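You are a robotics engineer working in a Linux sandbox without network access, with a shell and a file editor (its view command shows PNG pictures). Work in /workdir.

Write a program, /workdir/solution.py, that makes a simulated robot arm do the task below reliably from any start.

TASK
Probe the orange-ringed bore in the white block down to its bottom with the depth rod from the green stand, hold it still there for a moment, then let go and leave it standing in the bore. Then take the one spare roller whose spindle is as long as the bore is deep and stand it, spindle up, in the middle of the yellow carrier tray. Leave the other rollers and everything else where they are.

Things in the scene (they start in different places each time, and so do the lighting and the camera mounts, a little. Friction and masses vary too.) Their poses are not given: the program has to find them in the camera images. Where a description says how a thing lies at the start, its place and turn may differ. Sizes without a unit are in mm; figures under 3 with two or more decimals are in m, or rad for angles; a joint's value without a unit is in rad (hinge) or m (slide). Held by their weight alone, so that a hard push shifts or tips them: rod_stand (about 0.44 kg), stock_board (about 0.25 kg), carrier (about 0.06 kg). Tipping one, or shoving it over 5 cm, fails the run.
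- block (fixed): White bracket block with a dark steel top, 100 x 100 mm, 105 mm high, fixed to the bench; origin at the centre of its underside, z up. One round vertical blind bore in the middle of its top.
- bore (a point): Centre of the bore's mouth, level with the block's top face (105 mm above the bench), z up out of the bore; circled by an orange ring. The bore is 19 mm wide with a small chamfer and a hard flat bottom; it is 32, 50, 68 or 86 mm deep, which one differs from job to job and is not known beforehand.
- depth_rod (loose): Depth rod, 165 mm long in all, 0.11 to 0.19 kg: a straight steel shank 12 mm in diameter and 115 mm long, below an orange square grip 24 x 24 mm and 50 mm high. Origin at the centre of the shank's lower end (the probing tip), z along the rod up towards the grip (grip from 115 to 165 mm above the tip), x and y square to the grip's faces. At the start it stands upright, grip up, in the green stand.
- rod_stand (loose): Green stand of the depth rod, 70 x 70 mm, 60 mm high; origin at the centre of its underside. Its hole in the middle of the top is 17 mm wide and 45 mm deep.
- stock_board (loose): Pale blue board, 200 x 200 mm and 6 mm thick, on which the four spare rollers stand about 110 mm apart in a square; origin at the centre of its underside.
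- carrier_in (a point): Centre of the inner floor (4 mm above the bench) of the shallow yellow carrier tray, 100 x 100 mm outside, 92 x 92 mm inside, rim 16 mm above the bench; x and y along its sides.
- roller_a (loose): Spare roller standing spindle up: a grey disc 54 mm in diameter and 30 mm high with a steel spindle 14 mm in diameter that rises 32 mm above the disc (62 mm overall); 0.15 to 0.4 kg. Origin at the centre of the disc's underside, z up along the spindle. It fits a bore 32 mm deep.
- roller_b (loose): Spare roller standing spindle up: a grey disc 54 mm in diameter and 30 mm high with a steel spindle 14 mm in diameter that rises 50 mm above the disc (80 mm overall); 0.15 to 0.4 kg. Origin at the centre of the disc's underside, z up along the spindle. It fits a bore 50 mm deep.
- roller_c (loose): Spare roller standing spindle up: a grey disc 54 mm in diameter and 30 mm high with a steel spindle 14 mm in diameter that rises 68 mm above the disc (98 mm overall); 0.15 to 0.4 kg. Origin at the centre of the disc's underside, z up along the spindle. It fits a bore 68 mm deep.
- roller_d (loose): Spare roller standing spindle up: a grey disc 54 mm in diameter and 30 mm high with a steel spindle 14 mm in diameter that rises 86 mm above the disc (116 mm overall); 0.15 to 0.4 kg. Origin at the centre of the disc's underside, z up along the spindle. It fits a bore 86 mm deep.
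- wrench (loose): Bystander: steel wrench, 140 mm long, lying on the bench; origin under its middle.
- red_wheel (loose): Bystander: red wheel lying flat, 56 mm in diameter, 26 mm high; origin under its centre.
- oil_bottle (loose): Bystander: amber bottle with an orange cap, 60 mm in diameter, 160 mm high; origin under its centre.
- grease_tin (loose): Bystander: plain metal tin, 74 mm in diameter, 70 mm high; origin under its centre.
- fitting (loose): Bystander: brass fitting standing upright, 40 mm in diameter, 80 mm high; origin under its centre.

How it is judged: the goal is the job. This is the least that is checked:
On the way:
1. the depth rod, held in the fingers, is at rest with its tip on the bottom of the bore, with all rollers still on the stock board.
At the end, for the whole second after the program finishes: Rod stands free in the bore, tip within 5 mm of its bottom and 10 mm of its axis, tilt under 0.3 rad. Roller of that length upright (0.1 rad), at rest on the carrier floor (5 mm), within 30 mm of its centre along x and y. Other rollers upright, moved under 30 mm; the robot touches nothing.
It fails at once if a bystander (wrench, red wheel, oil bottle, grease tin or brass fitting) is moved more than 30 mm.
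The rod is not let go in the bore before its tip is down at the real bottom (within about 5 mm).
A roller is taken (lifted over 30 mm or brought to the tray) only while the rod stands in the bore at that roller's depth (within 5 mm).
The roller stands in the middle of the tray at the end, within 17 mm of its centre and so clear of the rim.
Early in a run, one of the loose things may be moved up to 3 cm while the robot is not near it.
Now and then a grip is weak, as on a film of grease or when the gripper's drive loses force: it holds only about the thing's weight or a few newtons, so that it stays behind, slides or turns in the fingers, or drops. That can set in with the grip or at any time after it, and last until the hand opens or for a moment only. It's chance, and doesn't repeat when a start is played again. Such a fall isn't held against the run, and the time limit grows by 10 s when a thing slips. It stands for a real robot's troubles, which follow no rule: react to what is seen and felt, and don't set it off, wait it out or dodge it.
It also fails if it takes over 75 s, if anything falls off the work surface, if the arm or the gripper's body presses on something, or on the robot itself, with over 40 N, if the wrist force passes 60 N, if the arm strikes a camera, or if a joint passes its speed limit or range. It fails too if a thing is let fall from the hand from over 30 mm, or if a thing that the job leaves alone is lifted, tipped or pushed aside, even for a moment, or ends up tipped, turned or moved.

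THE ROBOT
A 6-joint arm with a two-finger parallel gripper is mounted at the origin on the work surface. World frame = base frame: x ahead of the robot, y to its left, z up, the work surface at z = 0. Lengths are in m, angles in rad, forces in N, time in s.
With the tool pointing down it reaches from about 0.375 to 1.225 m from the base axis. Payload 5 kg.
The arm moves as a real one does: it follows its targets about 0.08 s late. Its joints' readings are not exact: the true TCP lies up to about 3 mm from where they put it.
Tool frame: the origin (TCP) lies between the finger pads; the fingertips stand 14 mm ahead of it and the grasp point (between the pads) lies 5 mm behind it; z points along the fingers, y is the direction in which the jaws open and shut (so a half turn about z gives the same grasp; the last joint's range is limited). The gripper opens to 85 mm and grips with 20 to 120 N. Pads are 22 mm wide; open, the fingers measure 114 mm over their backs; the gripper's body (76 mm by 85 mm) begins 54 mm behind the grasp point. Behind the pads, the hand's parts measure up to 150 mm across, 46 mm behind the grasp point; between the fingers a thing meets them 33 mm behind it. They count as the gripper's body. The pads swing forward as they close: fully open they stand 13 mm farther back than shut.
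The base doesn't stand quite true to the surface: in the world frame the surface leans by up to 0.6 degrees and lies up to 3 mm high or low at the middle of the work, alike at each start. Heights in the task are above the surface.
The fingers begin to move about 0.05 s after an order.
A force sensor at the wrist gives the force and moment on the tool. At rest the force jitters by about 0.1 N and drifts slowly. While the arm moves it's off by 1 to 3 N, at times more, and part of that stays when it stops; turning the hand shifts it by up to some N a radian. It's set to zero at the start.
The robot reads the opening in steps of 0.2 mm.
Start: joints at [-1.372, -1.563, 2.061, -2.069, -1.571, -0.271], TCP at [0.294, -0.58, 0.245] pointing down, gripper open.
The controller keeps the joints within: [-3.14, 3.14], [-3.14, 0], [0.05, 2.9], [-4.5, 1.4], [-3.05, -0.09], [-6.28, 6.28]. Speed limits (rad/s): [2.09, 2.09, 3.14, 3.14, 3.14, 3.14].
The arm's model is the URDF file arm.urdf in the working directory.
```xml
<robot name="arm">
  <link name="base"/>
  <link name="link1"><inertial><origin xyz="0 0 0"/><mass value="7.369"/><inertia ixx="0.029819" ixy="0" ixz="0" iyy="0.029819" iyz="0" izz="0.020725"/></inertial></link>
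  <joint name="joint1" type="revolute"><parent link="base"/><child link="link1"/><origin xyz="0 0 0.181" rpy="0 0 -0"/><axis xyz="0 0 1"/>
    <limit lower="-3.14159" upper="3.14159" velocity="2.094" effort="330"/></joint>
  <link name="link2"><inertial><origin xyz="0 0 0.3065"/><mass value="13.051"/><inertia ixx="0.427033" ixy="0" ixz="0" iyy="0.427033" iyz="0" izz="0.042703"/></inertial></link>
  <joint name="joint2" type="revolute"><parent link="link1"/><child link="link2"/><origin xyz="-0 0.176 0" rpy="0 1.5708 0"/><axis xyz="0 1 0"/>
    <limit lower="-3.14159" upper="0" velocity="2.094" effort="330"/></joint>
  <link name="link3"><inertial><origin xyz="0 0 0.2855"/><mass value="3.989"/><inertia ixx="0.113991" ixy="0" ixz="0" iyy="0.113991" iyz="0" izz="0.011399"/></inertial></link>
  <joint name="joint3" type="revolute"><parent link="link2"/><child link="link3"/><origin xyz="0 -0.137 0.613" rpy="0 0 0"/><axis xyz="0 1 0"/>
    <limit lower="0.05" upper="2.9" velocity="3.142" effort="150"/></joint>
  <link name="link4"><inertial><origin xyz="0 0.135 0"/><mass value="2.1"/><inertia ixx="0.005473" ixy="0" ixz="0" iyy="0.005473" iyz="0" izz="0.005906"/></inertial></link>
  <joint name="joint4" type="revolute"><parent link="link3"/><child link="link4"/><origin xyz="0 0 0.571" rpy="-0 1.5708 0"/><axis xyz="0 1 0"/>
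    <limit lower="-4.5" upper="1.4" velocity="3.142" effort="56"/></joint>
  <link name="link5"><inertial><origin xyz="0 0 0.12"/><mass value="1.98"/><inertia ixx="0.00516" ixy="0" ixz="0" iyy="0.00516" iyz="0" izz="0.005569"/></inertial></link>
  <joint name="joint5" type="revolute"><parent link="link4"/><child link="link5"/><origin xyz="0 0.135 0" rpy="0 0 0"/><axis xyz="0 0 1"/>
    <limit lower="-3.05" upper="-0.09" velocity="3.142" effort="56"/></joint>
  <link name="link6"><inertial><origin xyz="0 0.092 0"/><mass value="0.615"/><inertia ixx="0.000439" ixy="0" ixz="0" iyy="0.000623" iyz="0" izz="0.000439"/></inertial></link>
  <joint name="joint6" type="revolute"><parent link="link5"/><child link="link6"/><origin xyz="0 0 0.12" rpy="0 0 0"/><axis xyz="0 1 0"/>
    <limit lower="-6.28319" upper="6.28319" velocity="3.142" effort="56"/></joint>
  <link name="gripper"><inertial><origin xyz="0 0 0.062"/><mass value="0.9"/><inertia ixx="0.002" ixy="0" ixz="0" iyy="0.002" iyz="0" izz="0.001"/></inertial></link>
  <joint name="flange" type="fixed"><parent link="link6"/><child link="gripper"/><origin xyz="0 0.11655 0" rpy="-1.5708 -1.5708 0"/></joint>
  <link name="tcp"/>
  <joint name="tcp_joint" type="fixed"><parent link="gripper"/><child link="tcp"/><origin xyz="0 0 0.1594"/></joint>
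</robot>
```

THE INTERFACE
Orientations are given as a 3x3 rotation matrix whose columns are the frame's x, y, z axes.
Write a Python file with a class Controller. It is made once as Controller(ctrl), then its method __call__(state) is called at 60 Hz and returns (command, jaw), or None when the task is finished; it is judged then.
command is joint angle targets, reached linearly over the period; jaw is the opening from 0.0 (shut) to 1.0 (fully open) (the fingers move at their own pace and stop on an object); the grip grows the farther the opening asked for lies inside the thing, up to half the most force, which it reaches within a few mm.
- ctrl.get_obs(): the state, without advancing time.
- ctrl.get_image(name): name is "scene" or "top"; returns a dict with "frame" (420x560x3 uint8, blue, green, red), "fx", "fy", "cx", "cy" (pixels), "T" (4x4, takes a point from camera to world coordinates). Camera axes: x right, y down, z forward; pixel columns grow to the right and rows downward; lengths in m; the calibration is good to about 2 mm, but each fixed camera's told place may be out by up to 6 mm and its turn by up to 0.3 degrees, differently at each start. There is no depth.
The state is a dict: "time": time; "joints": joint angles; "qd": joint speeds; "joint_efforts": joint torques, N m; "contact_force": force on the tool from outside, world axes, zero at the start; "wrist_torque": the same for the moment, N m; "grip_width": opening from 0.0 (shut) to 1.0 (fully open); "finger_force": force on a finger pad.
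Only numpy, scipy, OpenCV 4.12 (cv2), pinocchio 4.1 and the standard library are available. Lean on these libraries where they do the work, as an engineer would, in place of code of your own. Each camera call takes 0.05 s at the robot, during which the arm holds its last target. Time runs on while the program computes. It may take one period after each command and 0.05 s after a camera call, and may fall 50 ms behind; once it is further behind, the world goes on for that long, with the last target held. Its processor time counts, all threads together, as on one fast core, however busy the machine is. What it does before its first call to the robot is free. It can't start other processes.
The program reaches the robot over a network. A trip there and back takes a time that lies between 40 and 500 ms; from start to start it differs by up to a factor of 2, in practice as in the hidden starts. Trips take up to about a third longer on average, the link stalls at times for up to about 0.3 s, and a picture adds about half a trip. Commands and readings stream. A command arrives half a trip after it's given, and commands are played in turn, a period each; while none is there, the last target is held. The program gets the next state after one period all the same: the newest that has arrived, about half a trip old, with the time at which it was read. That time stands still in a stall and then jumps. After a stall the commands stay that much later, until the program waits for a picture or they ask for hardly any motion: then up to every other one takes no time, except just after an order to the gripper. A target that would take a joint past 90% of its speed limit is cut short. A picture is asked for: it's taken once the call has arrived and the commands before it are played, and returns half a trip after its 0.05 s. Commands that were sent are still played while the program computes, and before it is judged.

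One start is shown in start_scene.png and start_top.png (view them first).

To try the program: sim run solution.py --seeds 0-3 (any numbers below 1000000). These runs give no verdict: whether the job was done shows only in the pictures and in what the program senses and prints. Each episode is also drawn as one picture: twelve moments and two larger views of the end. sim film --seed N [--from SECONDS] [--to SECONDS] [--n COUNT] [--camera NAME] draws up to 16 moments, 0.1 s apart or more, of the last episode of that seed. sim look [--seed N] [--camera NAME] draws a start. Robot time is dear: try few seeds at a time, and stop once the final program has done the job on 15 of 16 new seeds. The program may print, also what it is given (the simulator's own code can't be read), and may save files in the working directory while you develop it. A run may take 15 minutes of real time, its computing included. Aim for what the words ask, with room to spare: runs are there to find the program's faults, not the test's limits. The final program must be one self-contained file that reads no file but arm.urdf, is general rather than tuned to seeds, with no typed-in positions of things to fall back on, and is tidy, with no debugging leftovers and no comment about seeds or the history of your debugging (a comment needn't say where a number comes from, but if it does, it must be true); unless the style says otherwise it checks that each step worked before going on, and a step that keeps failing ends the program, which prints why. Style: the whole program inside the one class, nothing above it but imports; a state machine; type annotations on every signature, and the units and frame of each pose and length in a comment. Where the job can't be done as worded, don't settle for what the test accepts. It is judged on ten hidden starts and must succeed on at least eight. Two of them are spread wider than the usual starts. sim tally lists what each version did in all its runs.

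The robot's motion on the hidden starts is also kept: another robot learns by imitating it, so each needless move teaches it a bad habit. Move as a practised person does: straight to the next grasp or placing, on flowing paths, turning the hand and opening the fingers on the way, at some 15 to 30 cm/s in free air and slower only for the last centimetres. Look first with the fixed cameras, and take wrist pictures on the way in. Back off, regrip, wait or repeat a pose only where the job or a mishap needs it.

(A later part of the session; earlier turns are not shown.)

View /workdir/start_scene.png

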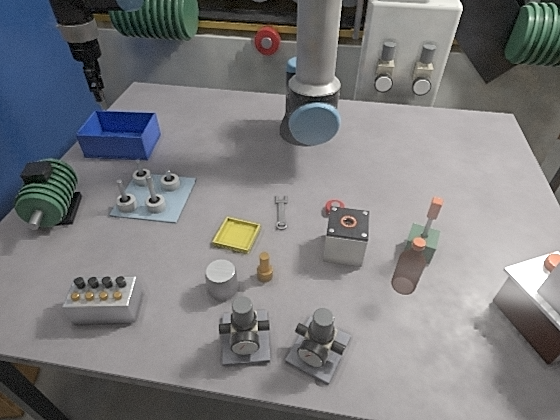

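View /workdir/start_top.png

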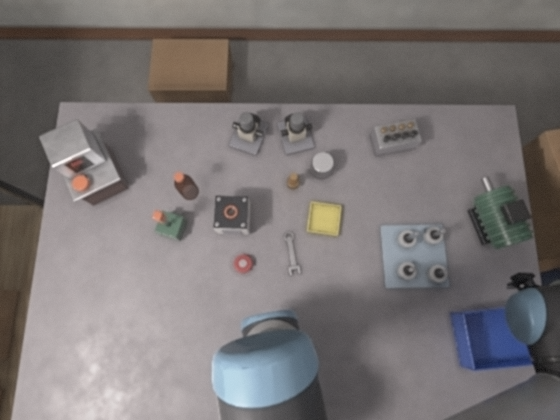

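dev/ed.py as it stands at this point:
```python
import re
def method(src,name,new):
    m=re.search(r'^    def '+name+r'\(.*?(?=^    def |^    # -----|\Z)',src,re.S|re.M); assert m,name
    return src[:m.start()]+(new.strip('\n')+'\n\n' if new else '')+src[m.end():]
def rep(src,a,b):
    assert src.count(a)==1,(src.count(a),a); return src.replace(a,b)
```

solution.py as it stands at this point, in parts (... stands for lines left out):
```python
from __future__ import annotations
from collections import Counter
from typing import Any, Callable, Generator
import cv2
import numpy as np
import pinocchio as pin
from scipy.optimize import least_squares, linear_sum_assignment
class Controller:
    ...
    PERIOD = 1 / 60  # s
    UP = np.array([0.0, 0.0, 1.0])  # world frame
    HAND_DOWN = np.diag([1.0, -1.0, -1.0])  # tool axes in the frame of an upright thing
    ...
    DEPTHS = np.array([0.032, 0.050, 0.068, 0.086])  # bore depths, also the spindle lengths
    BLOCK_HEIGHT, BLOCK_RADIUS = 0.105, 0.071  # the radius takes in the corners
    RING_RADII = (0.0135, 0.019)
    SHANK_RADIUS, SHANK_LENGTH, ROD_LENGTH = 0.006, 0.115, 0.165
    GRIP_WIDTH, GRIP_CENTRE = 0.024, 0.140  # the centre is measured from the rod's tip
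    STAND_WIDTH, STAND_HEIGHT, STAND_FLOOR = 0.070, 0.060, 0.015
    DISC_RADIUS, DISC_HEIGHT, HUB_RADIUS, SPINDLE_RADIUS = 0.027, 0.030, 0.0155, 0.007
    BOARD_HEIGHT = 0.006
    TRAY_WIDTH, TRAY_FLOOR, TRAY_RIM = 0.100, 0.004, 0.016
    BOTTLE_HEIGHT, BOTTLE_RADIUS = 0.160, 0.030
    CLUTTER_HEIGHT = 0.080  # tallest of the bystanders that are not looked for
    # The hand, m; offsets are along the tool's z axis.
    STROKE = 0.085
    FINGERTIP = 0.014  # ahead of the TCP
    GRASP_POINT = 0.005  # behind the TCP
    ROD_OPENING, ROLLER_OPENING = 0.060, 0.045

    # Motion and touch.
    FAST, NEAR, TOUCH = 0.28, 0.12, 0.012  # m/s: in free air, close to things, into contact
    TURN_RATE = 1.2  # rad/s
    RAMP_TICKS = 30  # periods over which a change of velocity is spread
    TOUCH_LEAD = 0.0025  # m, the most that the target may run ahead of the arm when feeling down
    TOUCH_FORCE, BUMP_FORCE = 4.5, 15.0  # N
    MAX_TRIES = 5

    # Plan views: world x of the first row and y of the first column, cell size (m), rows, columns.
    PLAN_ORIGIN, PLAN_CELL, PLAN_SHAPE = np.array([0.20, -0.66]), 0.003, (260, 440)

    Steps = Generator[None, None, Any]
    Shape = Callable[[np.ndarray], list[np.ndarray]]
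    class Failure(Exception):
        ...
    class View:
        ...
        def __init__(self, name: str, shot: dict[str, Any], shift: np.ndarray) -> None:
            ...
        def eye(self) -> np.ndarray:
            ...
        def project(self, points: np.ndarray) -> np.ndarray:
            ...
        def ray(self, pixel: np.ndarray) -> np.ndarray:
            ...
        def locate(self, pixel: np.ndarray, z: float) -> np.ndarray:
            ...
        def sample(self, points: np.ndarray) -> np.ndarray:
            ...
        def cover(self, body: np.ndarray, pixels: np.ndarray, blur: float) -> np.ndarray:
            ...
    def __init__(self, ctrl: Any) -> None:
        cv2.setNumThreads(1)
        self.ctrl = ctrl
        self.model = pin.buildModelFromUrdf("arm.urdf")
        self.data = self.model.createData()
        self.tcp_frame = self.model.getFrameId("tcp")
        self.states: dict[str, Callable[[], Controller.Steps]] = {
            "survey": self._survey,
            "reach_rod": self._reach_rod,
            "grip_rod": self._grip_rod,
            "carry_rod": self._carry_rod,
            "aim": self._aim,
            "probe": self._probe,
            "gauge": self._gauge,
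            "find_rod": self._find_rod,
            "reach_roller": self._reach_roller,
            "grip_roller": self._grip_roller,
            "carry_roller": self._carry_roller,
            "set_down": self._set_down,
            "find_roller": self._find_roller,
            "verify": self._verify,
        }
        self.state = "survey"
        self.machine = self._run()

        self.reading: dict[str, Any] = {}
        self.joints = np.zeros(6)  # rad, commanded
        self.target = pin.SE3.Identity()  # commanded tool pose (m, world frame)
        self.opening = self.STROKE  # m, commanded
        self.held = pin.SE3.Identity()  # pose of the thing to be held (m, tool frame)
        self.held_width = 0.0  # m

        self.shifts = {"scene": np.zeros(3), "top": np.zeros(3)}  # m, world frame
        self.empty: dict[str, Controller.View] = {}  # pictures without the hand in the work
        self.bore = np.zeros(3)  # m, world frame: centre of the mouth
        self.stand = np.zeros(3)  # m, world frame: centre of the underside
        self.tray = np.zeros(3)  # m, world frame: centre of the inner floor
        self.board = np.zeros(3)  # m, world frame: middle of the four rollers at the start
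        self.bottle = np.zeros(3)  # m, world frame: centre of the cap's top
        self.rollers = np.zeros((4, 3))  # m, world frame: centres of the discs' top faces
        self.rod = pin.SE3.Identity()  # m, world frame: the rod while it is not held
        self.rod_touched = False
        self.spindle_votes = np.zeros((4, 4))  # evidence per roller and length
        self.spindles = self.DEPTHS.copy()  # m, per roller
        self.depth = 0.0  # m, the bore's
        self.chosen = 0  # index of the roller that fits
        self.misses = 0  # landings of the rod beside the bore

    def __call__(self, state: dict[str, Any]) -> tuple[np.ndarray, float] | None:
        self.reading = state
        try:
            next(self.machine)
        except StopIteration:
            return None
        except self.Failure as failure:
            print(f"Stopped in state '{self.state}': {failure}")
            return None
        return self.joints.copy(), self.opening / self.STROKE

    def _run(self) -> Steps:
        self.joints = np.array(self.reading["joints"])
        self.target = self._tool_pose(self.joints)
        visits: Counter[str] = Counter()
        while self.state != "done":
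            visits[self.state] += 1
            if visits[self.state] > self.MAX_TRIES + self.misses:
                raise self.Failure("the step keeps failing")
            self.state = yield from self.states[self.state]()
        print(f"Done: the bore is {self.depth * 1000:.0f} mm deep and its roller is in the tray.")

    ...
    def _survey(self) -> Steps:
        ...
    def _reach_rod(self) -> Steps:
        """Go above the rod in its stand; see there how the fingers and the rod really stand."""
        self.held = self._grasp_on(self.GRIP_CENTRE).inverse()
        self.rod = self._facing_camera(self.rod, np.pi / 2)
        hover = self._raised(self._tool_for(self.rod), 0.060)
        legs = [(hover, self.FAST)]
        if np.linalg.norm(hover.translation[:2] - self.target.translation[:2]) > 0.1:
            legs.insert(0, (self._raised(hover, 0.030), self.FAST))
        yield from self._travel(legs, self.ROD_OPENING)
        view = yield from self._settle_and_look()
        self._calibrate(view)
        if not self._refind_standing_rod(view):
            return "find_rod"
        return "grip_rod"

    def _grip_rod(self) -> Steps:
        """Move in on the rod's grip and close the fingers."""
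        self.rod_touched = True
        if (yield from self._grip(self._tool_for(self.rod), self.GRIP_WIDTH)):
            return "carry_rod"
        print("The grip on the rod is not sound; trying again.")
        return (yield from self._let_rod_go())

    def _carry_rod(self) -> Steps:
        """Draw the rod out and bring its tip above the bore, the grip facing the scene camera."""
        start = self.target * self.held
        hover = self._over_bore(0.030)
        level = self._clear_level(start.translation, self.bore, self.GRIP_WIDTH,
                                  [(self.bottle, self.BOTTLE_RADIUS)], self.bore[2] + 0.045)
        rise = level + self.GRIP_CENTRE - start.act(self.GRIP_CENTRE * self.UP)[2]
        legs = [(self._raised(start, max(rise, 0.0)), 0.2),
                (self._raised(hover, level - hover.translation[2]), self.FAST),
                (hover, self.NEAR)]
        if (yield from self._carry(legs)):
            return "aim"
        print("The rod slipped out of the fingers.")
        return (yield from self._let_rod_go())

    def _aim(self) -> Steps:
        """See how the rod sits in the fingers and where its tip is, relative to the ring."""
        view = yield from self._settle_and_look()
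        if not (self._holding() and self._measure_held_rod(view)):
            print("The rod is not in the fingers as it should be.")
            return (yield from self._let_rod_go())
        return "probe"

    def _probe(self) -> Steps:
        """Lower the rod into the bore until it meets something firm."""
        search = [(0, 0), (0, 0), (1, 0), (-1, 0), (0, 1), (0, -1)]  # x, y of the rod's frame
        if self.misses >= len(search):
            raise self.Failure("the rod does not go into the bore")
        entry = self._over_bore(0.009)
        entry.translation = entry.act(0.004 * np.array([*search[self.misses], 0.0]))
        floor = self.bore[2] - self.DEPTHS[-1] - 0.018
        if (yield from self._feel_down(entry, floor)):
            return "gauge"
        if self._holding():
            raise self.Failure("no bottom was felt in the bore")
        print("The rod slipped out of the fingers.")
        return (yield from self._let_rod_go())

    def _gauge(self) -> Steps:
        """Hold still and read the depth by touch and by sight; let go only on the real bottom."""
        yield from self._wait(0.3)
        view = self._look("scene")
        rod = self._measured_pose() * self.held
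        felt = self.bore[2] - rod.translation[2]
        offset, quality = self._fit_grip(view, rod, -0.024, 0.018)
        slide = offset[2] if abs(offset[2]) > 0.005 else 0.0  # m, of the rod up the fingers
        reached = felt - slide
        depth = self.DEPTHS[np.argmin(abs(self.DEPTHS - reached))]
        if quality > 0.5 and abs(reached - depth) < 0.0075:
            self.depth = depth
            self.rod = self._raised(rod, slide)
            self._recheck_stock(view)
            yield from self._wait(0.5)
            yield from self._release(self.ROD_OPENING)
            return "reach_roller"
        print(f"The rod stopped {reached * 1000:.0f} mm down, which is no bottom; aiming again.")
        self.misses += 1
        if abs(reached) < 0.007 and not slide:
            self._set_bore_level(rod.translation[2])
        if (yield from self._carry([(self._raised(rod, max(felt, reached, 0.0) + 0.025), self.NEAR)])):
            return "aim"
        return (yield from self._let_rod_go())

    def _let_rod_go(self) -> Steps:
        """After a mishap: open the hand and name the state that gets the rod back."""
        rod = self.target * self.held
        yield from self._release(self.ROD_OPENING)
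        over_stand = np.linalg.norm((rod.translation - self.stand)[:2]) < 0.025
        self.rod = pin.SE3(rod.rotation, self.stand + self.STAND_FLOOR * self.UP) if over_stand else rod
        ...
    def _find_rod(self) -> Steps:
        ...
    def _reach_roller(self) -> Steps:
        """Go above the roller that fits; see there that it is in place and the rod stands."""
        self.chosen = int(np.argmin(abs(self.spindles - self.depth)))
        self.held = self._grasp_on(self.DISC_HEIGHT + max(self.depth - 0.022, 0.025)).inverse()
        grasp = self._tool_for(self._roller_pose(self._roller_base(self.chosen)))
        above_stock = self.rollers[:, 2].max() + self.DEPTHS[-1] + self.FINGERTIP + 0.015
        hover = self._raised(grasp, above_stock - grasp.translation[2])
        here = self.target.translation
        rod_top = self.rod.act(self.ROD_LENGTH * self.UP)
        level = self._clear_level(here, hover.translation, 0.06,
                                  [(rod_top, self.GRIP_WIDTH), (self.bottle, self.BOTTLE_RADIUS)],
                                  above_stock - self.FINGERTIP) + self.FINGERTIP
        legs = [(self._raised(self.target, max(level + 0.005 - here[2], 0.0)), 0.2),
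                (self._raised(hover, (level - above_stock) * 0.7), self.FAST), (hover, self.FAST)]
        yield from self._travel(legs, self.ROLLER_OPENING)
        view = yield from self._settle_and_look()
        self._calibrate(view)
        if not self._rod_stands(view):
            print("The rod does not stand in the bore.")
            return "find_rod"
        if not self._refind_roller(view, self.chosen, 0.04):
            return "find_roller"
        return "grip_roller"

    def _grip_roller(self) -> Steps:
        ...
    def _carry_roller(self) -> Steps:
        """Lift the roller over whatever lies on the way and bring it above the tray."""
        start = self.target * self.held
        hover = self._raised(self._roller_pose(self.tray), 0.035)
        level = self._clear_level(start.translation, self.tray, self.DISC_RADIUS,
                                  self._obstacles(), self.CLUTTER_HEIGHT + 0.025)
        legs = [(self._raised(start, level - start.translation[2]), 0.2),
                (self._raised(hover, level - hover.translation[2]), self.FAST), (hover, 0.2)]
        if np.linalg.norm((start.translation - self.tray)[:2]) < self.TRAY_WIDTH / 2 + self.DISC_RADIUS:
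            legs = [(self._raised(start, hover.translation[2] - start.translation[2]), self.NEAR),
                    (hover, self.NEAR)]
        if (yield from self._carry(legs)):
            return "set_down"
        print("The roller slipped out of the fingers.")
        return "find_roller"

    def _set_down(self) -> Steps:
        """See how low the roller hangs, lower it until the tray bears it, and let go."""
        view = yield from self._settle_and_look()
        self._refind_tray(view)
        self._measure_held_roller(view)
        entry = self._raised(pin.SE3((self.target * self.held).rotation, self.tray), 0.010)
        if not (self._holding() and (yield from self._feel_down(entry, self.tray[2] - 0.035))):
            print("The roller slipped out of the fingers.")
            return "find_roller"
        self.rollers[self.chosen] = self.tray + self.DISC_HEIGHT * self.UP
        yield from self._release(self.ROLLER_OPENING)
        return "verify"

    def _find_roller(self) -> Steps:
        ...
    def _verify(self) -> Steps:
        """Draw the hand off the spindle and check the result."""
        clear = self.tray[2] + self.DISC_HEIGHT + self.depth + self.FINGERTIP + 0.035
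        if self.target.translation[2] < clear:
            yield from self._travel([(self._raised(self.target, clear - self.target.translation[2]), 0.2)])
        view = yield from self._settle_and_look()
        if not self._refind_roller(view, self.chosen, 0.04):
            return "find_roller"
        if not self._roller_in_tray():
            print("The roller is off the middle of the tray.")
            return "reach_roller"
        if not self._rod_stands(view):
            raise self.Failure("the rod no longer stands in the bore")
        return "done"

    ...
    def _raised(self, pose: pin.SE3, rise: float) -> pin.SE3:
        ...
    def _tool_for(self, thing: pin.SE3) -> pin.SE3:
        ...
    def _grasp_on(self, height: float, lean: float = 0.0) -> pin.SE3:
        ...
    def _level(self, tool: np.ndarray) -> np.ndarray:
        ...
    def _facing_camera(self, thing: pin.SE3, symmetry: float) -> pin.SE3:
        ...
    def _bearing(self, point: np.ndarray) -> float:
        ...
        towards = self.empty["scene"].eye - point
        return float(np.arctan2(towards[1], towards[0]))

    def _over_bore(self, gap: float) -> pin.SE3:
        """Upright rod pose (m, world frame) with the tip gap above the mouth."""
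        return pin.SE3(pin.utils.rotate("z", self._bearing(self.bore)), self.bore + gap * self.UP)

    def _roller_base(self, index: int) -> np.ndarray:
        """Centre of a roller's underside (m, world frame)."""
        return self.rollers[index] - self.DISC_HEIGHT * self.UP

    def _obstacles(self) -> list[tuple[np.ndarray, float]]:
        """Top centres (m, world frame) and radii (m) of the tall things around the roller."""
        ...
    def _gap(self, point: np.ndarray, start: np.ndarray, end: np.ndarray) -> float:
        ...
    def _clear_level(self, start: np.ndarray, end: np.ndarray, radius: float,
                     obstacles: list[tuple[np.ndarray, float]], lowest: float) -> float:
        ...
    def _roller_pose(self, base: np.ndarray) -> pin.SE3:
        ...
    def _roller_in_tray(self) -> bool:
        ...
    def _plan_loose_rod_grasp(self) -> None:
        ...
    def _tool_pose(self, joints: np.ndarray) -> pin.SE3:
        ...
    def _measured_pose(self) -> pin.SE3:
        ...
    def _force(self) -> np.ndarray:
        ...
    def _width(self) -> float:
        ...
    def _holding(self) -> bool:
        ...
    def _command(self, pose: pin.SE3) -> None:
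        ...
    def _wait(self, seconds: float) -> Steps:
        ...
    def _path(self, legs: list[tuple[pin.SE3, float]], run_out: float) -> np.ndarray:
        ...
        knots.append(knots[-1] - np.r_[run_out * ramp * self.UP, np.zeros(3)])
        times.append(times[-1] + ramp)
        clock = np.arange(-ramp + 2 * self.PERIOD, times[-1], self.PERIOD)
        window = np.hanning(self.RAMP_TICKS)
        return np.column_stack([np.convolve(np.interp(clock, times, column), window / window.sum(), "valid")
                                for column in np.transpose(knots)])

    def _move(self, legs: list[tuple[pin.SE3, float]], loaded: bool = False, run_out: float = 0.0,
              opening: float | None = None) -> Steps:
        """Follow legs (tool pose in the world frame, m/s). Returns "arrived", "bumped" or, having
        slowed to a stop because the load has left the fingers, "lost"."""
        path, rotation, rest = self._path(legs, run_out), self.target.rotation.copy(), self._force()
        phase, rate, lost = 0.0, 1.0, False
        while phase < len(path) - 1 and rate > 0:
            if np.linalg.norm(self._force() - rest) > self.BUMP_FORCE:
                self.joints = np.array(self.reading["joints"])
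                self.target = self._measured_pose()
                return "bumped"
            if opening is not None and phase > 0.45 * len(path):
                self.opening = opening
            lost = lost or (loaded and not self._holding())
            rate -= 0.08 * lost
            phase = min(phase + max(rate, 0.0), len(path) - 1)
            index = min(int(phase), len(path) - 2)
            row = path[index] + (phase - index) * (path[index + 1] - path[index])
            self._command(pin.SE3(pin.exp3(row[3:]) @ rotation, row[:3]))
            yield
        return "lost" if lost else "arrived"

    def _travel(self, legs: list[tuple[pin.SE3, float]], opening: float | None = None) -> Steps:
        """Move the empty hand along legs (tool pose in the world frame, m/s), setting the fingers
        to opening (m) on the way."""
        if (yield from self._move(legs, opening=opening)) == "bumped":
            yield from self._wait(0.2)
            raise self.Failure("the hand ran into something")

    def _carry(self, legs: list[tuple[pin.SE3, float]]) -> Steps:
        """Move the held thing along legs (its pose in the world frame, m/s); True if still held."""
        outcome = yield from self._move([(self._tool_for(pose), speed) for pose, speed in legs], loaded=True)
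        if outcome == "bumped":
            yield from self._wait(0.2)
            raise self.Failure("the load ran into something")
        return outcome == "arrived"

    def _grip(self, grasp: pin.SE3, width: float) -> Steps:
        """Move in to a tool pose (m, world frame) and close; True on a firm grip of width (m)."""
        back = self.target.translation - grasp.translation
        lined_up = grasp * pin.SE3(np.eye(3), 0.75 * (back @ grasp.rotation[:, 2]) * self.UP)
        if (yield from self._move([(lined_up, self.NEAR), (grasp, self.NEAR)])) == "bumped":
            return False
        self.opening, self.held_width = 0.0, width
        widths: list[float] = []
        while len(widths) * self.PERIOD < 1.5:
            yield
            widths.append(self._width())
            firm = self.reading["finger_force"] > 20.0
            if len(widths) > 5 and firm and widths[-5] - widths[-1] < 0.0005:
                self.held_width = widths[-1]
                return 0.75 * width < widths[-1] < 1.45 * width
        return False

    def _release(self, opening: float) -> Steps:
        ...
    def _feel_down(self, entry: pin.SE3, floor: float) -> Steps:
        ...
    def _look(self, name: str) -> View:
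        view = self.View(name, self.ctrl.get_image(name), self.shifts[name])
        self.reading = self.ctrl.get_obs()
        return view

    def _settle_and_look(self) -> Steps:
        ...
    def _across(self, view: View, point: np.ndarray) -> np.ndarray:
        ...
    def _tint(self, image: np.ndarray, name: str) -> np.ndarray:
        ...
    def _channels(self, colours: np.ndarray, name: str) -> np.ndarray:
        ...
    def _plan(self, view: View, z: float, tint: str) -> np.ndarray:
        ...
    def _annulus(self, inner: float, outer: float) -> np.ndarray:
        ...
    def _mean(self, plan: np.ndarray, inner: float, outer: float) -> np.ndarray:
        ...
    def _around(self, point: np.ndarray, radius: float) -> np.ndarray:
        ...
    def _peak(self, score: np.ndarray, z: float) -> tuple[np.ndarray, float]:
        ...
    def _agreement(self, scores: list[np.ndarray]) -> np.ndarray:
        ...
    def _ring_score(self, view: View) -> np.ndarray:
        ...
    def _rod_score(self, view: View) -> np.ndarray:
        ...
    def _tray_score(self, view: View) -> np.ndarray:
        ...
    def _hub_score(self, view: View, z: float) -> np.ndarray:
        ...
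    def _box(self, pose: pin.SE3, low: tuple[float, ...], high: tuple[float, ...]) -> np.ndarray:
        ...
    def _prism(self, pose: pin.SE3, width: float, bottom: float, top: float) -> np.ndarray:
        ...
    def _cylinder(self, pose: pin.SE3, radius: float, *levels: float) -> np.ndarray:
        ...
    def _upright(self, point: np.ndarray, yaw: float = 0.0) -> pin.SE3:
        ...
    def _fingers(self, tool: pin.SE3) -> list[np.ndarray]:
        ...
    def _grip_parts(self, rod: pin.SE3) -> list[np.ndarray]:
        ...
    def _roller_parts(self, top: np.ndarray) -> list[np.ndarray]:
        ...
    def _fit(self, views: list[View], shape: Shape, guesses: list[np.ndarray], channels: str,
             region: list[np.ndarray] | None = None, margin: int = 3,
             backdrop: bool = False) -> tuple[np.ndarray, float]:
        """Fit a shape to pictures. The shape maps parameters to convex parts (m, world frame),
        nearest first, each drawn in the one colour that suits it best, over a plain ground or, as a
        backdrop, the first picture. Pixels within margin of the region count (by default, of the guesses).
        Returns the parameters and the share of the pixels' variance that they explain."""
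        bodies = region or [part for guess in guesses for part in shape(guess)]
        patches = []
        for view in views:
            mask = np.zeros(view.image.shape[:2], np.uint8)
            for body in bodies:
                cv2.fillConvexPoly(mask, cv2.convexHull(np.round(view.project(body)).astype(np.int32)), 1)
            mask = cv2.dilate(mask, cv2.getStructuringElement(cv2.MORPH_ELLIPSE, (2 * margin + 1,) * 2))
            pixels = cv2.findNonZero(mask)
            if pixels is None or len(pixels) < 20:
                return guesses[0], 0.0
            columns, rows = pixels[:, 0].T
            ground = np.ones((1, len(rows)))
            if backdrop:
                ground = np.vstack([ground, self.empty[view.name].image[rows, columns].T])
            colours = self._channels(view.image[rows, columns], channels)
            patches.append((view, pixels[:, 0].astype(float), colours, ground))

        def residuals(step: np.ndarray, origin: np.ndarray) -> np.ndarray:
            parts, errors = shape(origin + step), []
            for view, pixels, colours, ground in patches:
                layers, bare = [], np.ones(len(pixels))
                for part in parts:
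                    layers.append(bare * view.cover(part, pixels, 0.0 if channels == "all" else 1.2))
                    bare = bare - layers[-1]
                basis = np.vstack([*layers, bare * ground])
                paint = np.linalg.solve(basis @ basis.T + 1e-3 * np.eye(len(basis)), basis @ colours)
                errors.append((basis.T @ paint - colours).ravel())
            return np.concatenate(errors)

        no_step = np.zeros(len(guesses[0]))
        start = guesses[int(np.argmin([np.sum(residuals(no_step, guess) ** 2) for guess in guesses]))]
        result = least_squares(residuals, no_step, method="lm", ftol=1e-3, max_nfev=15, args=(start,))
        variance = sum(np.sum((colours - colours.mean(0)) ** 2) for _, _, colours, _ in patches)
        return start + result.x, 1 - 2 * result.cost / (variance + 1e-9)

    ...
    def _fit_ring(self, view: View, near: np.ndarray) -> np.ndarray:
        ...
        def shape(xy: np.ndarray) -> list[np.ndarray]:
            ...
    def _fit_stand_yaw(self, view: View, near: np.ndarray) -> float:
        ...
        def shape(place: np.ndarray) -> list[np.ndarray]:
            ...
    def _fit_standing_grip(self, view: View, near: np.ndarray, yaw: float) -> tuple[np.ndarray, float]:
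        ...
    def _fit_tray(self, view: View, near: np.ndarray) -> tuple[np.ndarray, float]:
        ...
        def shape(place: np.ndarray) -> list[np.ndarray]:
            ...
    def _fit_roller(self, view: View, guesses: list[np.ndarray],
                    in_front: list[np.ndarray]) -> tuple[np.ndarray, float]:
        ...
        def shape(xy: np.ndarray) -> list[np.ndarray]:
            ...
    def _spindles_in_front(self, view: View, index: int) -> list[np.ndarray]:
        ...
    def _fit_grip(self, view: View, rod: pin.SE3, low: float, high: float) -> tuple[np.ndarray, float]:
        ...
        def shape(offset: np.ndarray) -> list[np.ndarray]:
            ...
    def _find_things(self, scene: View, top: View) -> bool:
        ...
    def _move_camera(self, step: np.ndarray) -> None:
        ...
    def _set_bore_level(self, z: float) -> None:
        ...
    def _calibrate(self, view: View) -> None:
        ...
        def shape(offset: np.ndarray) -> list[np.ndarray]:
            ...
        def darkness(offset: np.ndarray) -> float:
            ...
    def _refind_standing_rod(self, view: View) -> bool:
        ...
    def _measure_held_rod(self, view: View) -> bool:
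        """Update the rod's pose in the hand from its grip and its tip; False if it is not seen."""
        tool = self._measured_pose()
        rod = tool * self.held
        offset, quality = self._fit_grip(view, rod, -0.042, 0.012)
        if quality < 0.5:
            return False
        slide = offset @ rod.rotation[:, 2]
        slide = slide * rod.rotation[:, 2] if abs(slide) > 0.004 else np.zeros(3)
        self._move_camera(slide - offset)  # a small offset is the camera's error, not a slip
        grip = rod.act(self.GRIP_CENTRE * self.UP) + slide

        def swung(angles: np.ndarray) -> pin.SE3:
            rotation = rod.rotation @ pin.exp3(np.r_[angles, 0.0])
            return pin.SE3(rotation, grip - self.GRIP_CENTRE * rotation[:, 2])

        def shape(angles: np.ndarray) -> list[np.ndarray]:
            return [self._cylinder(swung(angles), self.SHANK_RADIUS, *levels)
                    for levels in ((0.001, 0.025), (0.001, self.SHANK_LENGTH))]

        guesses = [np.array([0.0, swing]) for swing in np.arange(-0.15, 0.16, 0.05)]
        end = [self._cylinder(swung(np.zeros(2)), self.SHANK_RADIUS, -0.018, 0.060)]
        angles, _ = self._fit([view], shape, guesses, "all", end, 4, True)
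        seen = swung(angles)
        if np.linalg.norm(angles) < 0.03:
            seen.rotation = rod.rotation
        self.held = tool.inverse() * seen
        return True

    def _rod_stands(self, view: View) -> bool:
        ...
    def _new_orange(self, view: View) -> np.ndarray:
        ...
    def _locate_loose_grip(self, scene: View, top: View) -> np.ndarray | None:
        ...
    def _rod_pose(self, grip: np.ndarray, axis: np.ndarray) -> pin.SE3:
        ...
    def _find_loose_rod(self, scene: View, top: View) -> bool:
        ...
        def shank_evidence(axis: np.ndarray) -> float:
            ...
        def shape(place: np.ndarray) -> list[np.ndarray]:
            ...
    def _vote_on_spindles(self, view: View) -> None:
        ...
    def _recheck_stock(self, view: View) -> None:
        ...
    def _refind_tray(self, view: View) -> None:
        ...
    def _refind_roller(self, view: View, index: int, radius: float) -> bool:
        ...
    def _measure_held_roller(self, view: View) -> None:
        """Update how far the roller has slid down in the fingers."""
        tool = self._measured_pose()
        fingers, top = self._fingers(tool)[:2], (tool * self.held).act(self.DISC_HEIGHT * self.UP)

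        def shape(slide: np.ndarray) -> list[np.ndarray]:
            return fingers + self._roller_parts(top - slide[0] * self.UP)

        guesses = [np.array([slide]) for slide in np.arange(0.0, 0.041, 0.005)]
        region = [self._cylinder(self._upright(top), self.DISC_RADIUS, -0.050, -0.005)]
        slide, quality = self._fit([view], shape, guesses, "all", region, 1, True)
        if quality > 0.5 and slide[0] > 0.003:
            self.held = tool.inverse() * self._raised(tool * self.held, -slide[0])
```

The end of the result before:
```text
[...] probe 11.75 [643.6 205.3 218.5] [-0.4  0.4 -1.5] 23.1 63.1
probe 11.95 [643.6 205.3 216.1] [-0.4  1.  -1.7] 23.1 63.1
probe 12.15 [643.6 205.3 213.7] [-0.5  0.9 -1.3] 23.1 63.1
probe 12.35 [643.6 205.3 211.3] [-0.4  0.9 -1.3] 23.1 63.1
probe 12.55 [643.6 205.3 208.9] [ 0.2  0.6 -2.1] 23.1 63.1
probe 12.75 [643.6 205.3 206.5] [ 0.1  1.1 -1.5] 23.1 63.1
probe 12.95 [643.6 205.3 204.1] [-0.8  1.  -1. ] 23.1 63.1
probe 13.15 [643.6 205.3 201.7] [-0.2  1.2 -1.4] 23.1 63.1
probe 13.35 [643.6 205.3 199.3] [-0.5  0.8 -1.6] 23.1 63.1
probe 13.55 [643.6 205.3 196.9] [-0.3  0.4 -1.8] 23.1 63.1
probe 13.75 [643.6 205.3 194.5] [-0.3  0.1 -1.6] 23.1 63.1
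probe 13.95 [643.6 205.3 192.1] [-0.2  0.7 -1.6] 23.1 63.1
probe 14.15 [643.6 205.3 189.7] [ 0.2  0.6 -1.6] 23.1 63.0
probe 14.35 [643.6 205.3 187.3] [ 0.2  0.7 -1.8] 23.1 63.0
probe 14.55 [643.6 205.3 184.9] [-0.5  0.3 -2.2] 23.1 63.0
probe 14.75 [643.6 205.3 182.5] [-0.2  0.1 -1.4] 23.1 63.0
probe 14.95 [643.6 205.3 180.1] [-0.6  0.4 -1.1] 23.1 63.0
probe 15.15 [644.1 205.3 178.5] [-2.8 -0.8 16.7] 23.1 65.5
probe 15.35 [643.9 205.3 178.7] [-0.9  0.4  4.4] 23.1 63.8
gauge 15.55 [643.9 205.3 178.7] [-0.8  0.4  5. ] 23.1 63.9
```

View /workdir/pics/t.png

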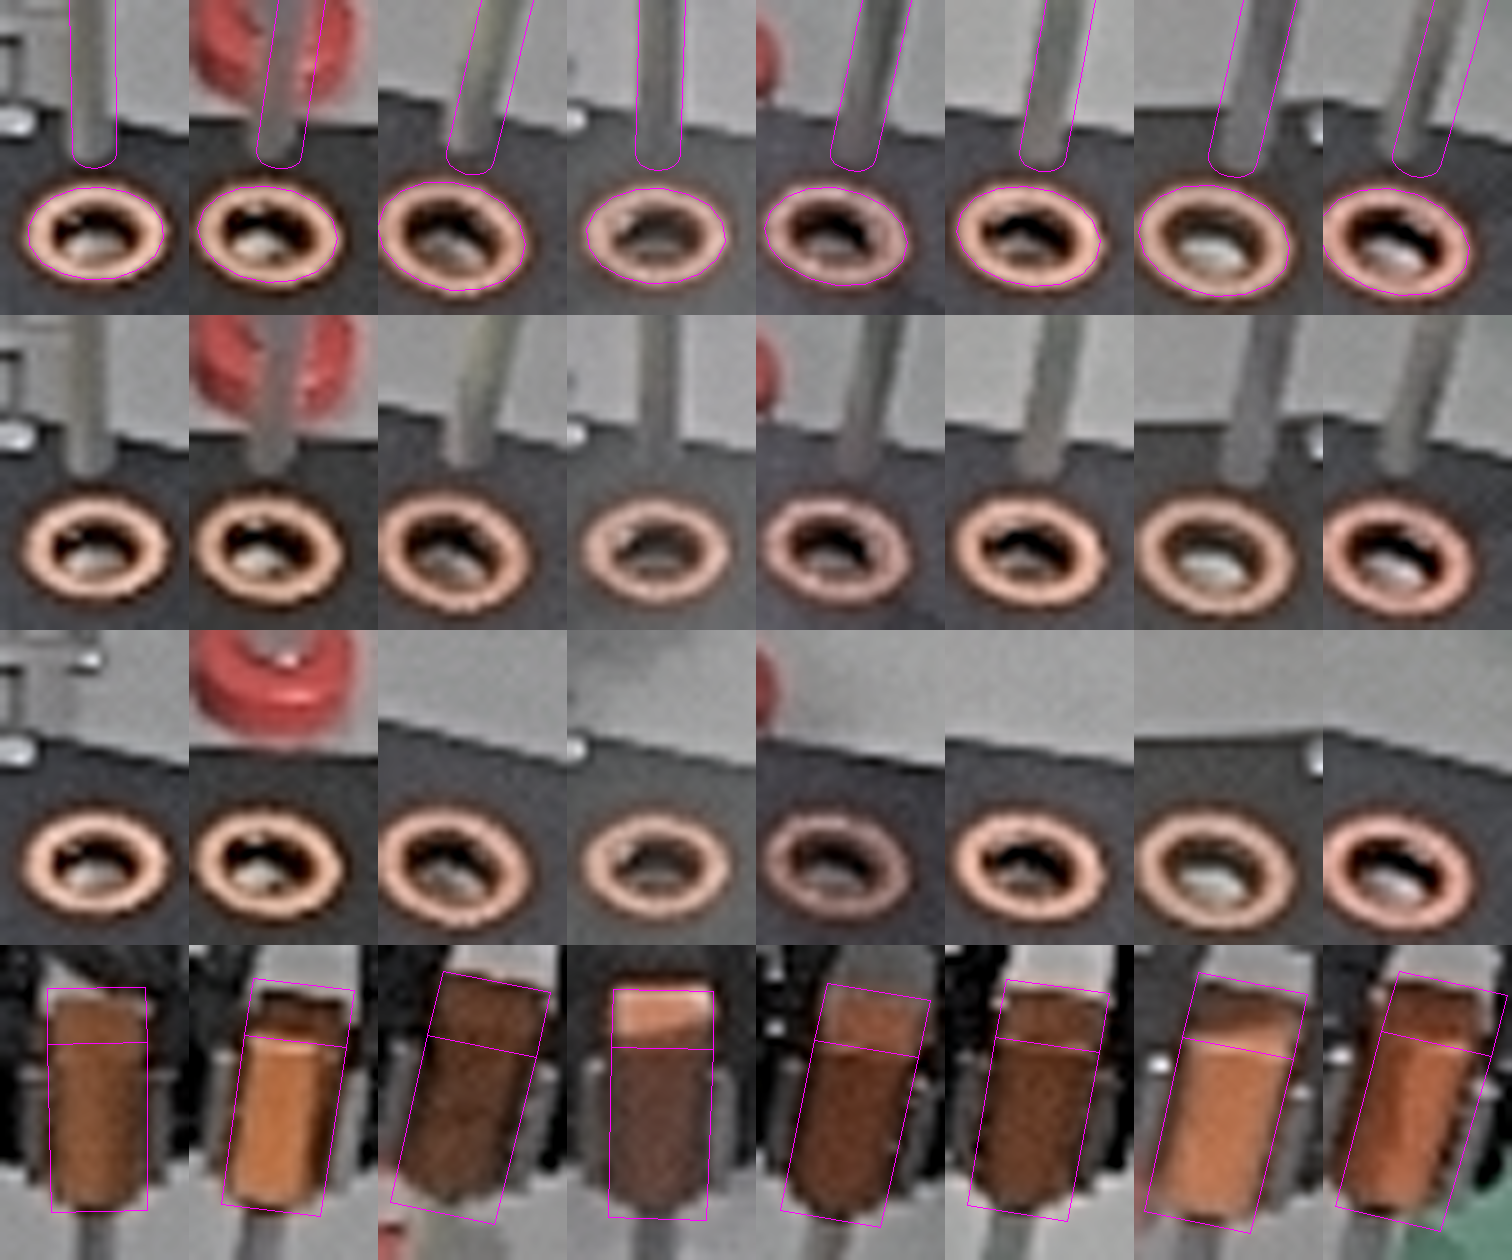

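```bash
cd /workdir; cat > dev/e6.py <<'E'
from ed import *
s=open('solution.py').read()
s=rep(s,'''    FAST, NEAR, TOUCH = 0.28, 0.12, 0.012  # m/s: in free air, close to things, into contact
''','''    FAST, NEAR = 0.28, 0.17  # m/s: in free air, and up or down among things
    ROD_TOUCH, ROLLER_TOUCH = 0.012, 0.009  # m/s, into contact
''')
s=rep(s,'''    TOUCH_LEAD = 0.0025  # m, the most that the target may run ahead of the arm when feeling down
    TOUCH_FORCE, BUMP_FORCE = 4.5, 15.0  # N
''','''    TOUCH_LEAD = 0.21  # s, the most that the target may run ahead of the readings when feeling down
    TOUCH_FORCE, BUMP_FORCE = 4.5, 15.0  # N, at the wrist
    FIRM_GRIP = 30.0  # N, on a pad
''')
s=rep(s,'''        self.held_width = 0.0  # m
''','''        self.held_width = 0.0  # m
        self.firm = False  # whether the pads press as they should
        self.slips = 0  # times that the present grip has gone weak
''')
s=rep(s,'''        self.reading = state
        try:''','''        self._read(state)
        try:''')
s=rep(s,'''        self.reading = self.ctrl.get_obs()
''','''        self._read(self.ctrl.get_obs())
''')
s=rep(s,'''    def _run(self)''','''    def _read(self, state: dict[str, Any]) -> None:
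        """Take in a reading of the robot, noting when the grip goes weak."""
        firm = state["finger_force"] > self.FIRM_GRIP
        self.slips += self.firm and not firm
        self.reading, self.firm = state, firm

    def _run(self)''')
s=rep(s,'''        hover = self._over_bore(0.030)
''','''        hover = self._aiming_pose()
''')
s=rep(s,'''        if (yield from self._carry(legs)):
            return "aim"
        print("The rod slipped out of the fingers.")
''','''        if (yield from self._take_to(legs, self.ROD_TOUCH)):
            return "aim"
        print("The rod slipped in the fingers.")
''')
s=rep(s,'''        if (yield from self._carry(legs)):
            return "set_down"
        print("The roller slipped out of the fingers.")
''','''        if (yield from self._take_to(legs, self.ROLLER_TOUCH)):
            return "set_down"
        print("The roller slipped in the fingers.")
''')
s=rep(s,'''            return (yield from self._let_rod_go())
        return "probe"
''','''            return (yield from self._let_rod_go())
        hover = self._aiming_pose()
        if self.firm and np.linalg.norm((self.target * self.held).translation - hover.translation) > 0.018:
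            yield from self._carry([(hover, self.NEAR)])
            return "aim"
        return "probe"
''')
s=rep(s,'self._feel_down(entry, floor))','self._feel_down(entry, floor, self.ROD_TOUCH))')
s=rep(s,'''        if not (self._holding() and (yield from self._feel_down(entry, self.tray[2] - 0.035))):
''','''        if not (yield from self._feel_down(entry, self.tray[2] - 0.035, self.ROLLER_TOUCH)):
''')
s=rep(s,'self.tray), 0.010)','self.tray), 0.014 if self.slips else 0.008)')
s=method(s,'_gauge','''
    def _gauge(self) -> Steps:
        """Hold still and read the depth by touch and by sight; let go only on the real bottom."""
        yield from self._wait(0.3)
        view = self._look("scene")
        tool = self._measured_pose()
        offset, quality = self._fit_grip(view, tool * self.held, -0.045 if self.slips else -0.012, 0.018)
        if quality > 0.5 and (self.slips or abs(offset[2]) > 0.009):
            self.held = tool.inverse() * self._raised(tool * self.held, offset[2])
        rod = tool * self.held
        reached = self.bore[2] - rod.translation[2]
        depth = self.DEPTHS[np.argmin(abs(self.DEPTHS - reached))]
        if quality > 0.5 and abs(reached - depth) < 0.0075:
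            self.depth, self.rod = depth, rod
            self._recheck_stock(view)
            yield from self._wait(0.5)
            yield from self._release(self.ROD_OPENING)
            return "reach_roller"
        print(f"The rod stopped {reached * 1000:.0f} mm down, which is no bottom; aiming again.")
        self.misses += 1
        if abs(reached) < 0.010:
            self._set_bore_level(rod.translation[2])
        yield from self._carry([(self._raised(rod, self._aiming_pose().translation[2] - rod.translation[2]),
                                 self.NEAR)])
        return "aim"
''')
s=rep(s,'''    def _roller_base(''','''    def _aiming_pose(self) -> pin.SE3:
        """Rod pose (m, world frame) over the bore at which the steel tip is seen against the ring."""
        sight = self.empty["scene"].eye - self.bore
        return self._over_bore(self.RING_RADII[1] * sight[2] / np.hypot(*sight[:2]))

    def _roller_base(''')
s=method(s,'_move','''
    def _move(self, legs: list[tuple[pin.SE3, float]], loaded: bool = False, run_out: float = 0.0,
              opening: float | None = None) -> Steps:
        """Follow legs (tool pose in the world frame, m/s); returns "arrived", "bumped" or "halted".

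        With a load the move slows to a halt if the load is lost, or if the grip goes weak at
        lift-off or before a descent, since the load may then hang lower than planned."""
        path, rotation, rest = self._path(legs, run_out), self.target.rotation.copy(), self._force()
        velocity = np.diff(path[:, :3], axis=0)
        steep = abs(velocity[:, 2]) > 2 * np.linalg.norm(velocity[:, :2], axis=1)
        delicate = steep & ((velocity[:, 2] < 0) | (path[1:, 2] < path[0, 2] + 0.025) & (self.slips == 0))
        phase, rate, halting, slips = 0.0, 1.0, False, self.slips
        while phase < len(velocity) and rate > 0:
            if np.linalg.norm(self._force() - rest) > self.BUMP_FORCE:
                self.joints = np.array(self.reading["joints"])
                self.target = self._measured_pose()
                return "bumped"
            if opening is not None and phase > 0.45 * len(path):
                self.opening = opening
            halting |= loaded and (not self._holding() or self.slips > slips and delicate[int(phase)])
            rate = max(rate - 0.1 * halting, 0.0)
            phase = min(phase + rate, len(velocity))
            index = min(int(phase), len(velocity) - 1)
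            row = path[index] + (phase - index) * (path[index + 1] - path[index])
            self._command(pin.SE3(pin.exp3(row[3:]) @ rotation, row[:3]))
            yield
        return "halted" if halting else "arrived"
''')
s=method(s,'_carry','''
    def _carry(self, legs: list[tuple[pin.SE3, float]]) -> Steps:
        """Move the held thing along legs (its pose in the world frame, m/s); False if it halted."""
        outcome = yield from self._move([(self._tool_for(pose), speed) for pose, speed in legs], loaded=True)
        if outcome == "bumped":
            yield from self._wait(0.2)
            raise self.Failure("the load ran into something")
        return outcome == "arrived"

    def _take_to(self, legs: list[tuple[pin.SE3, float]], touch: float) -> Steps:
        """Lift the thing just gripped and carry it along legs; True if it is held above the goal.
        If the grip goes weak at lift-off, the thing is put back at the speed touch (m/s)."""
        start = self.target * self.held
        if not (yield from self._carry(legs)):
            here = self.target * self.held
            if np.linalg.norm((here.translation - start.translation)[:2]) < 0.002:
                yield from self._feel_down(None, start.translation[2], touch)
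                return False
        return self._holding()
''')
s=rep(s,'''            firm = self.reading["finger_force"] > 20.0
            if len(widths) > 5 and firm and widths[-5] - widths[-1] < 0.0005:
                self.held_width = widths[-1]
''','''            if len(widths) > 5 and self.firm and widths[-5] - widths[-1] < 0.0005:
                self.held_width, self.slips = widths[-1], 0
''')
s=method(s,'_feel_down','''
    def _feel_down(self, entry: pin.SE3 | None, floor: float, speed: float) -> Steps:
        """Bring the held thing to entry (m, world frame), if given; then lower it at speed (m/s),
        giving way sideways, at most to world z floor (m). True once it rests on something firm."""
        rest = self._force()
        if entry is not None and self._holding():
            yield from self._move([(self._tool_for(entry), 0.08)], loaded=True, run_out=speed)
        entering = self.target.translation[2]
        for _ in range(round(25.0 / self.PERIOD)):
            if not self._holding() or (self.target * self.held).translation[2] < floor:
                break
            force, point = self._force() - rest, self.target.translation.copy()
            level = self._measured_pose().translation[2]
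            sideways = np.linalg.norm(force[:2])
            if force[2] > self.TOUCH_FORCE:
                glancing = sideways > 0.6 * force[2]
                point[:2] += 0.001 * force[:2] / sideways if glancing else 0.0
                point[2] = level - 0.0004
                self._command(pin.SE3(self.target.rotation, point))
                yield from self._wait(0.35)
                if not glancing and (self._force() - rest)[2] > 0.5 * self.TOUCH_FORCE:
                    return True
                continue
            if sideways > 3.0:
                point[:2] += 0.003 * self.PERIOD * force[:2] / sideways
            room = point[2] - (min(level, entering) - speed * self.TOUCH_LEAD)
            point[2] -= np.clip(room / 1.5, 0.0, speed * self.PERIOD)
            self._command(pin.SE3(self.target.rotation, point))
            yield
        return False
''')
s=rep(s,'''        offset, quality = self._fit_grip(view, rod, -0.042, 0.012)
''','''        offset, quality = self._fit_grip(view, rod, -0.045 if self.slips else -0.012, 0.012)
''')
s=rep(s,'''        slide = slide * rod.rotation[:, 2] if abs(slide) > 0.004 else np.zeros(3)
        self._move_camera(slide - offset)  # a small offset is the camera's error, not a slip
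''','''        slide = slide * rod.rotation[:, 2] if slide < (-0.002 if self.slips else -0.008) else np.zeros(3)
        self._move_camera(slide - offset)  # what is not a slide down the fingers is the camera's error
''')
s=rep(s,'''backdrop: bool = False)''','''backdrop: bool = False, stiffness: float = 0.0)''')
s=rep(s,'parts, errors = shape(origin + step), []','parts, errors = shape(origin + step), [stiffness * (origin + step)]')
s=rep(s,'''        Returns the parameters and''','''        A stiffness draws the parameters towards zero where the picture says little.
        Returns the parameters and''')
s=rep(s,'end, 4, True)','end, 4, backdrop=True, stiffness=4.0)')
s=rep(s,'self.SHANK_RADIUS, -0.018, 0.060)','self.SHANK_RADIUS, -0.008, 0.055)')
s=rep(s,'''        """Update how far the roller has slid down in the fingers."""
''','''        """Update how far the roller has slid down in the fingers."""
''')
s=rep(s,'''        view = yield from self._settle_and_look()
        self._refind_tray(view)
        self._measure_held_roller(view)
''','''        if self.slips:
            self._measure_held_roller((yield from self._settle_and_look()))
''')
s=rep(s,'''        if not self._refind_roller(view, self.chosen, 0.04):
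            return "find_roller"
        return "grip_roller"''','''        if not self._refind_roller(view, self.chosen, 0.04):
            return "find_roller"
        self._refind_tray(view)
        return "grip_roller"''')
open('solution.py','w').write(s)
E
python3 dev/e6.py; sed -n '/def _carry_roller/,/def _verify/p' solution.py
```

```text
    def _carry_roller(self) -> Steps:
        """Lift the roller over whatever lies on the way and bring it above the tray."""
        start = self.target * self.held
        hover = self._raised(self._roller_pose(self.tray), 0.035)
        level = self._clear_level(start.translation, self.tray, self.DISC_RADIUS,
                                  self._obstacles(), self.CLUTTER_HEIGHT + 0.025)
        legs = [(self._raised(start, level - start.translation[2]), 0.2),
                (self._raised(hover, level - hover.translation[2]), self.FAST), (hover, 0.2)]
        if np.linalg.norm((start.translation - self.tray)[:2]) < self.TRAY_WIDTH / 2 + self.DISC_RADIUS:
            legs = [(self._raised(start, hover.translation[2] - start.translation[2]), self.NEAR),
                    (hover, self.NEAR)]
        if (yield from self._take_to(legs, self.ROLLER_TOUCH)):
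            return "set_down"
        print("The roller slipped in the fingers.")
        return "find_roller"

    def _set_down(self) -> Steps:
        """See how low the roller hangs, lower it until the tray bears it, and let go."""
        if self.slips:
            self._measure_held_roller((yield from self._settle_and_look()))
        entry = self._raised(pin.SE3((self.target * self.held).rotation, self.tray), 0.014 if self.slips else 0.008)
        if not (yield from self._feel_down(entry, self.tray[2] - 0.035, self.ROLLER_TOUCH)):
            print("The roller slipped out of the fingers.")
            return "find_roller"
        self.rollers[self.chosen] = self.tray + self.DISC_HEIGHT * self.UP
        yield from self._release(self.ROLLER_OPENING)
        return "verify"

    def _find_roller(self) -> Steps:
        """After a mishap: open the hand and look for the roller around the place it was lost."""
        self.opening = self.ROLLER_OPENING
        last = self.target.translation
        clear = self.BOARD_HEIGHT + self.DISC_HEIGHT + self.DEPTHS[-1] + self.FINGERTIP + 0.015
        if last[2] < clear:
            yield from self._travel([(self._raised(self.target, clear - last[2]), self.NEAR)])
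        yield from self._wait(0.4)
        view = self._look("scene")
        self.rollers[self.chosen, :2] = last[:2]
        if not self._refind_roller(view, self.chosen, 0.15):
            print("The roller is not to be seen standing.")
            return "find_roller"
        top = self.rollers[self.chosen]
        floor = self.BOARD_HEIGHT if np.linalg.norm((top - self.board)[:2]) < 0.12 else 0.0
        floor = self.tray[2] if np.linalg.norm((top - self.tray)[:2]) < self.TRAY_WIDTH / 2 else floor
        self.rollers[self.chosen] = view.locate(view.project(top), floor + self.DISC_HEIGHT)
        return "verify" if self._roller_in_tray() else "reach_roller"

    def _verify(self) -> Steps:
```

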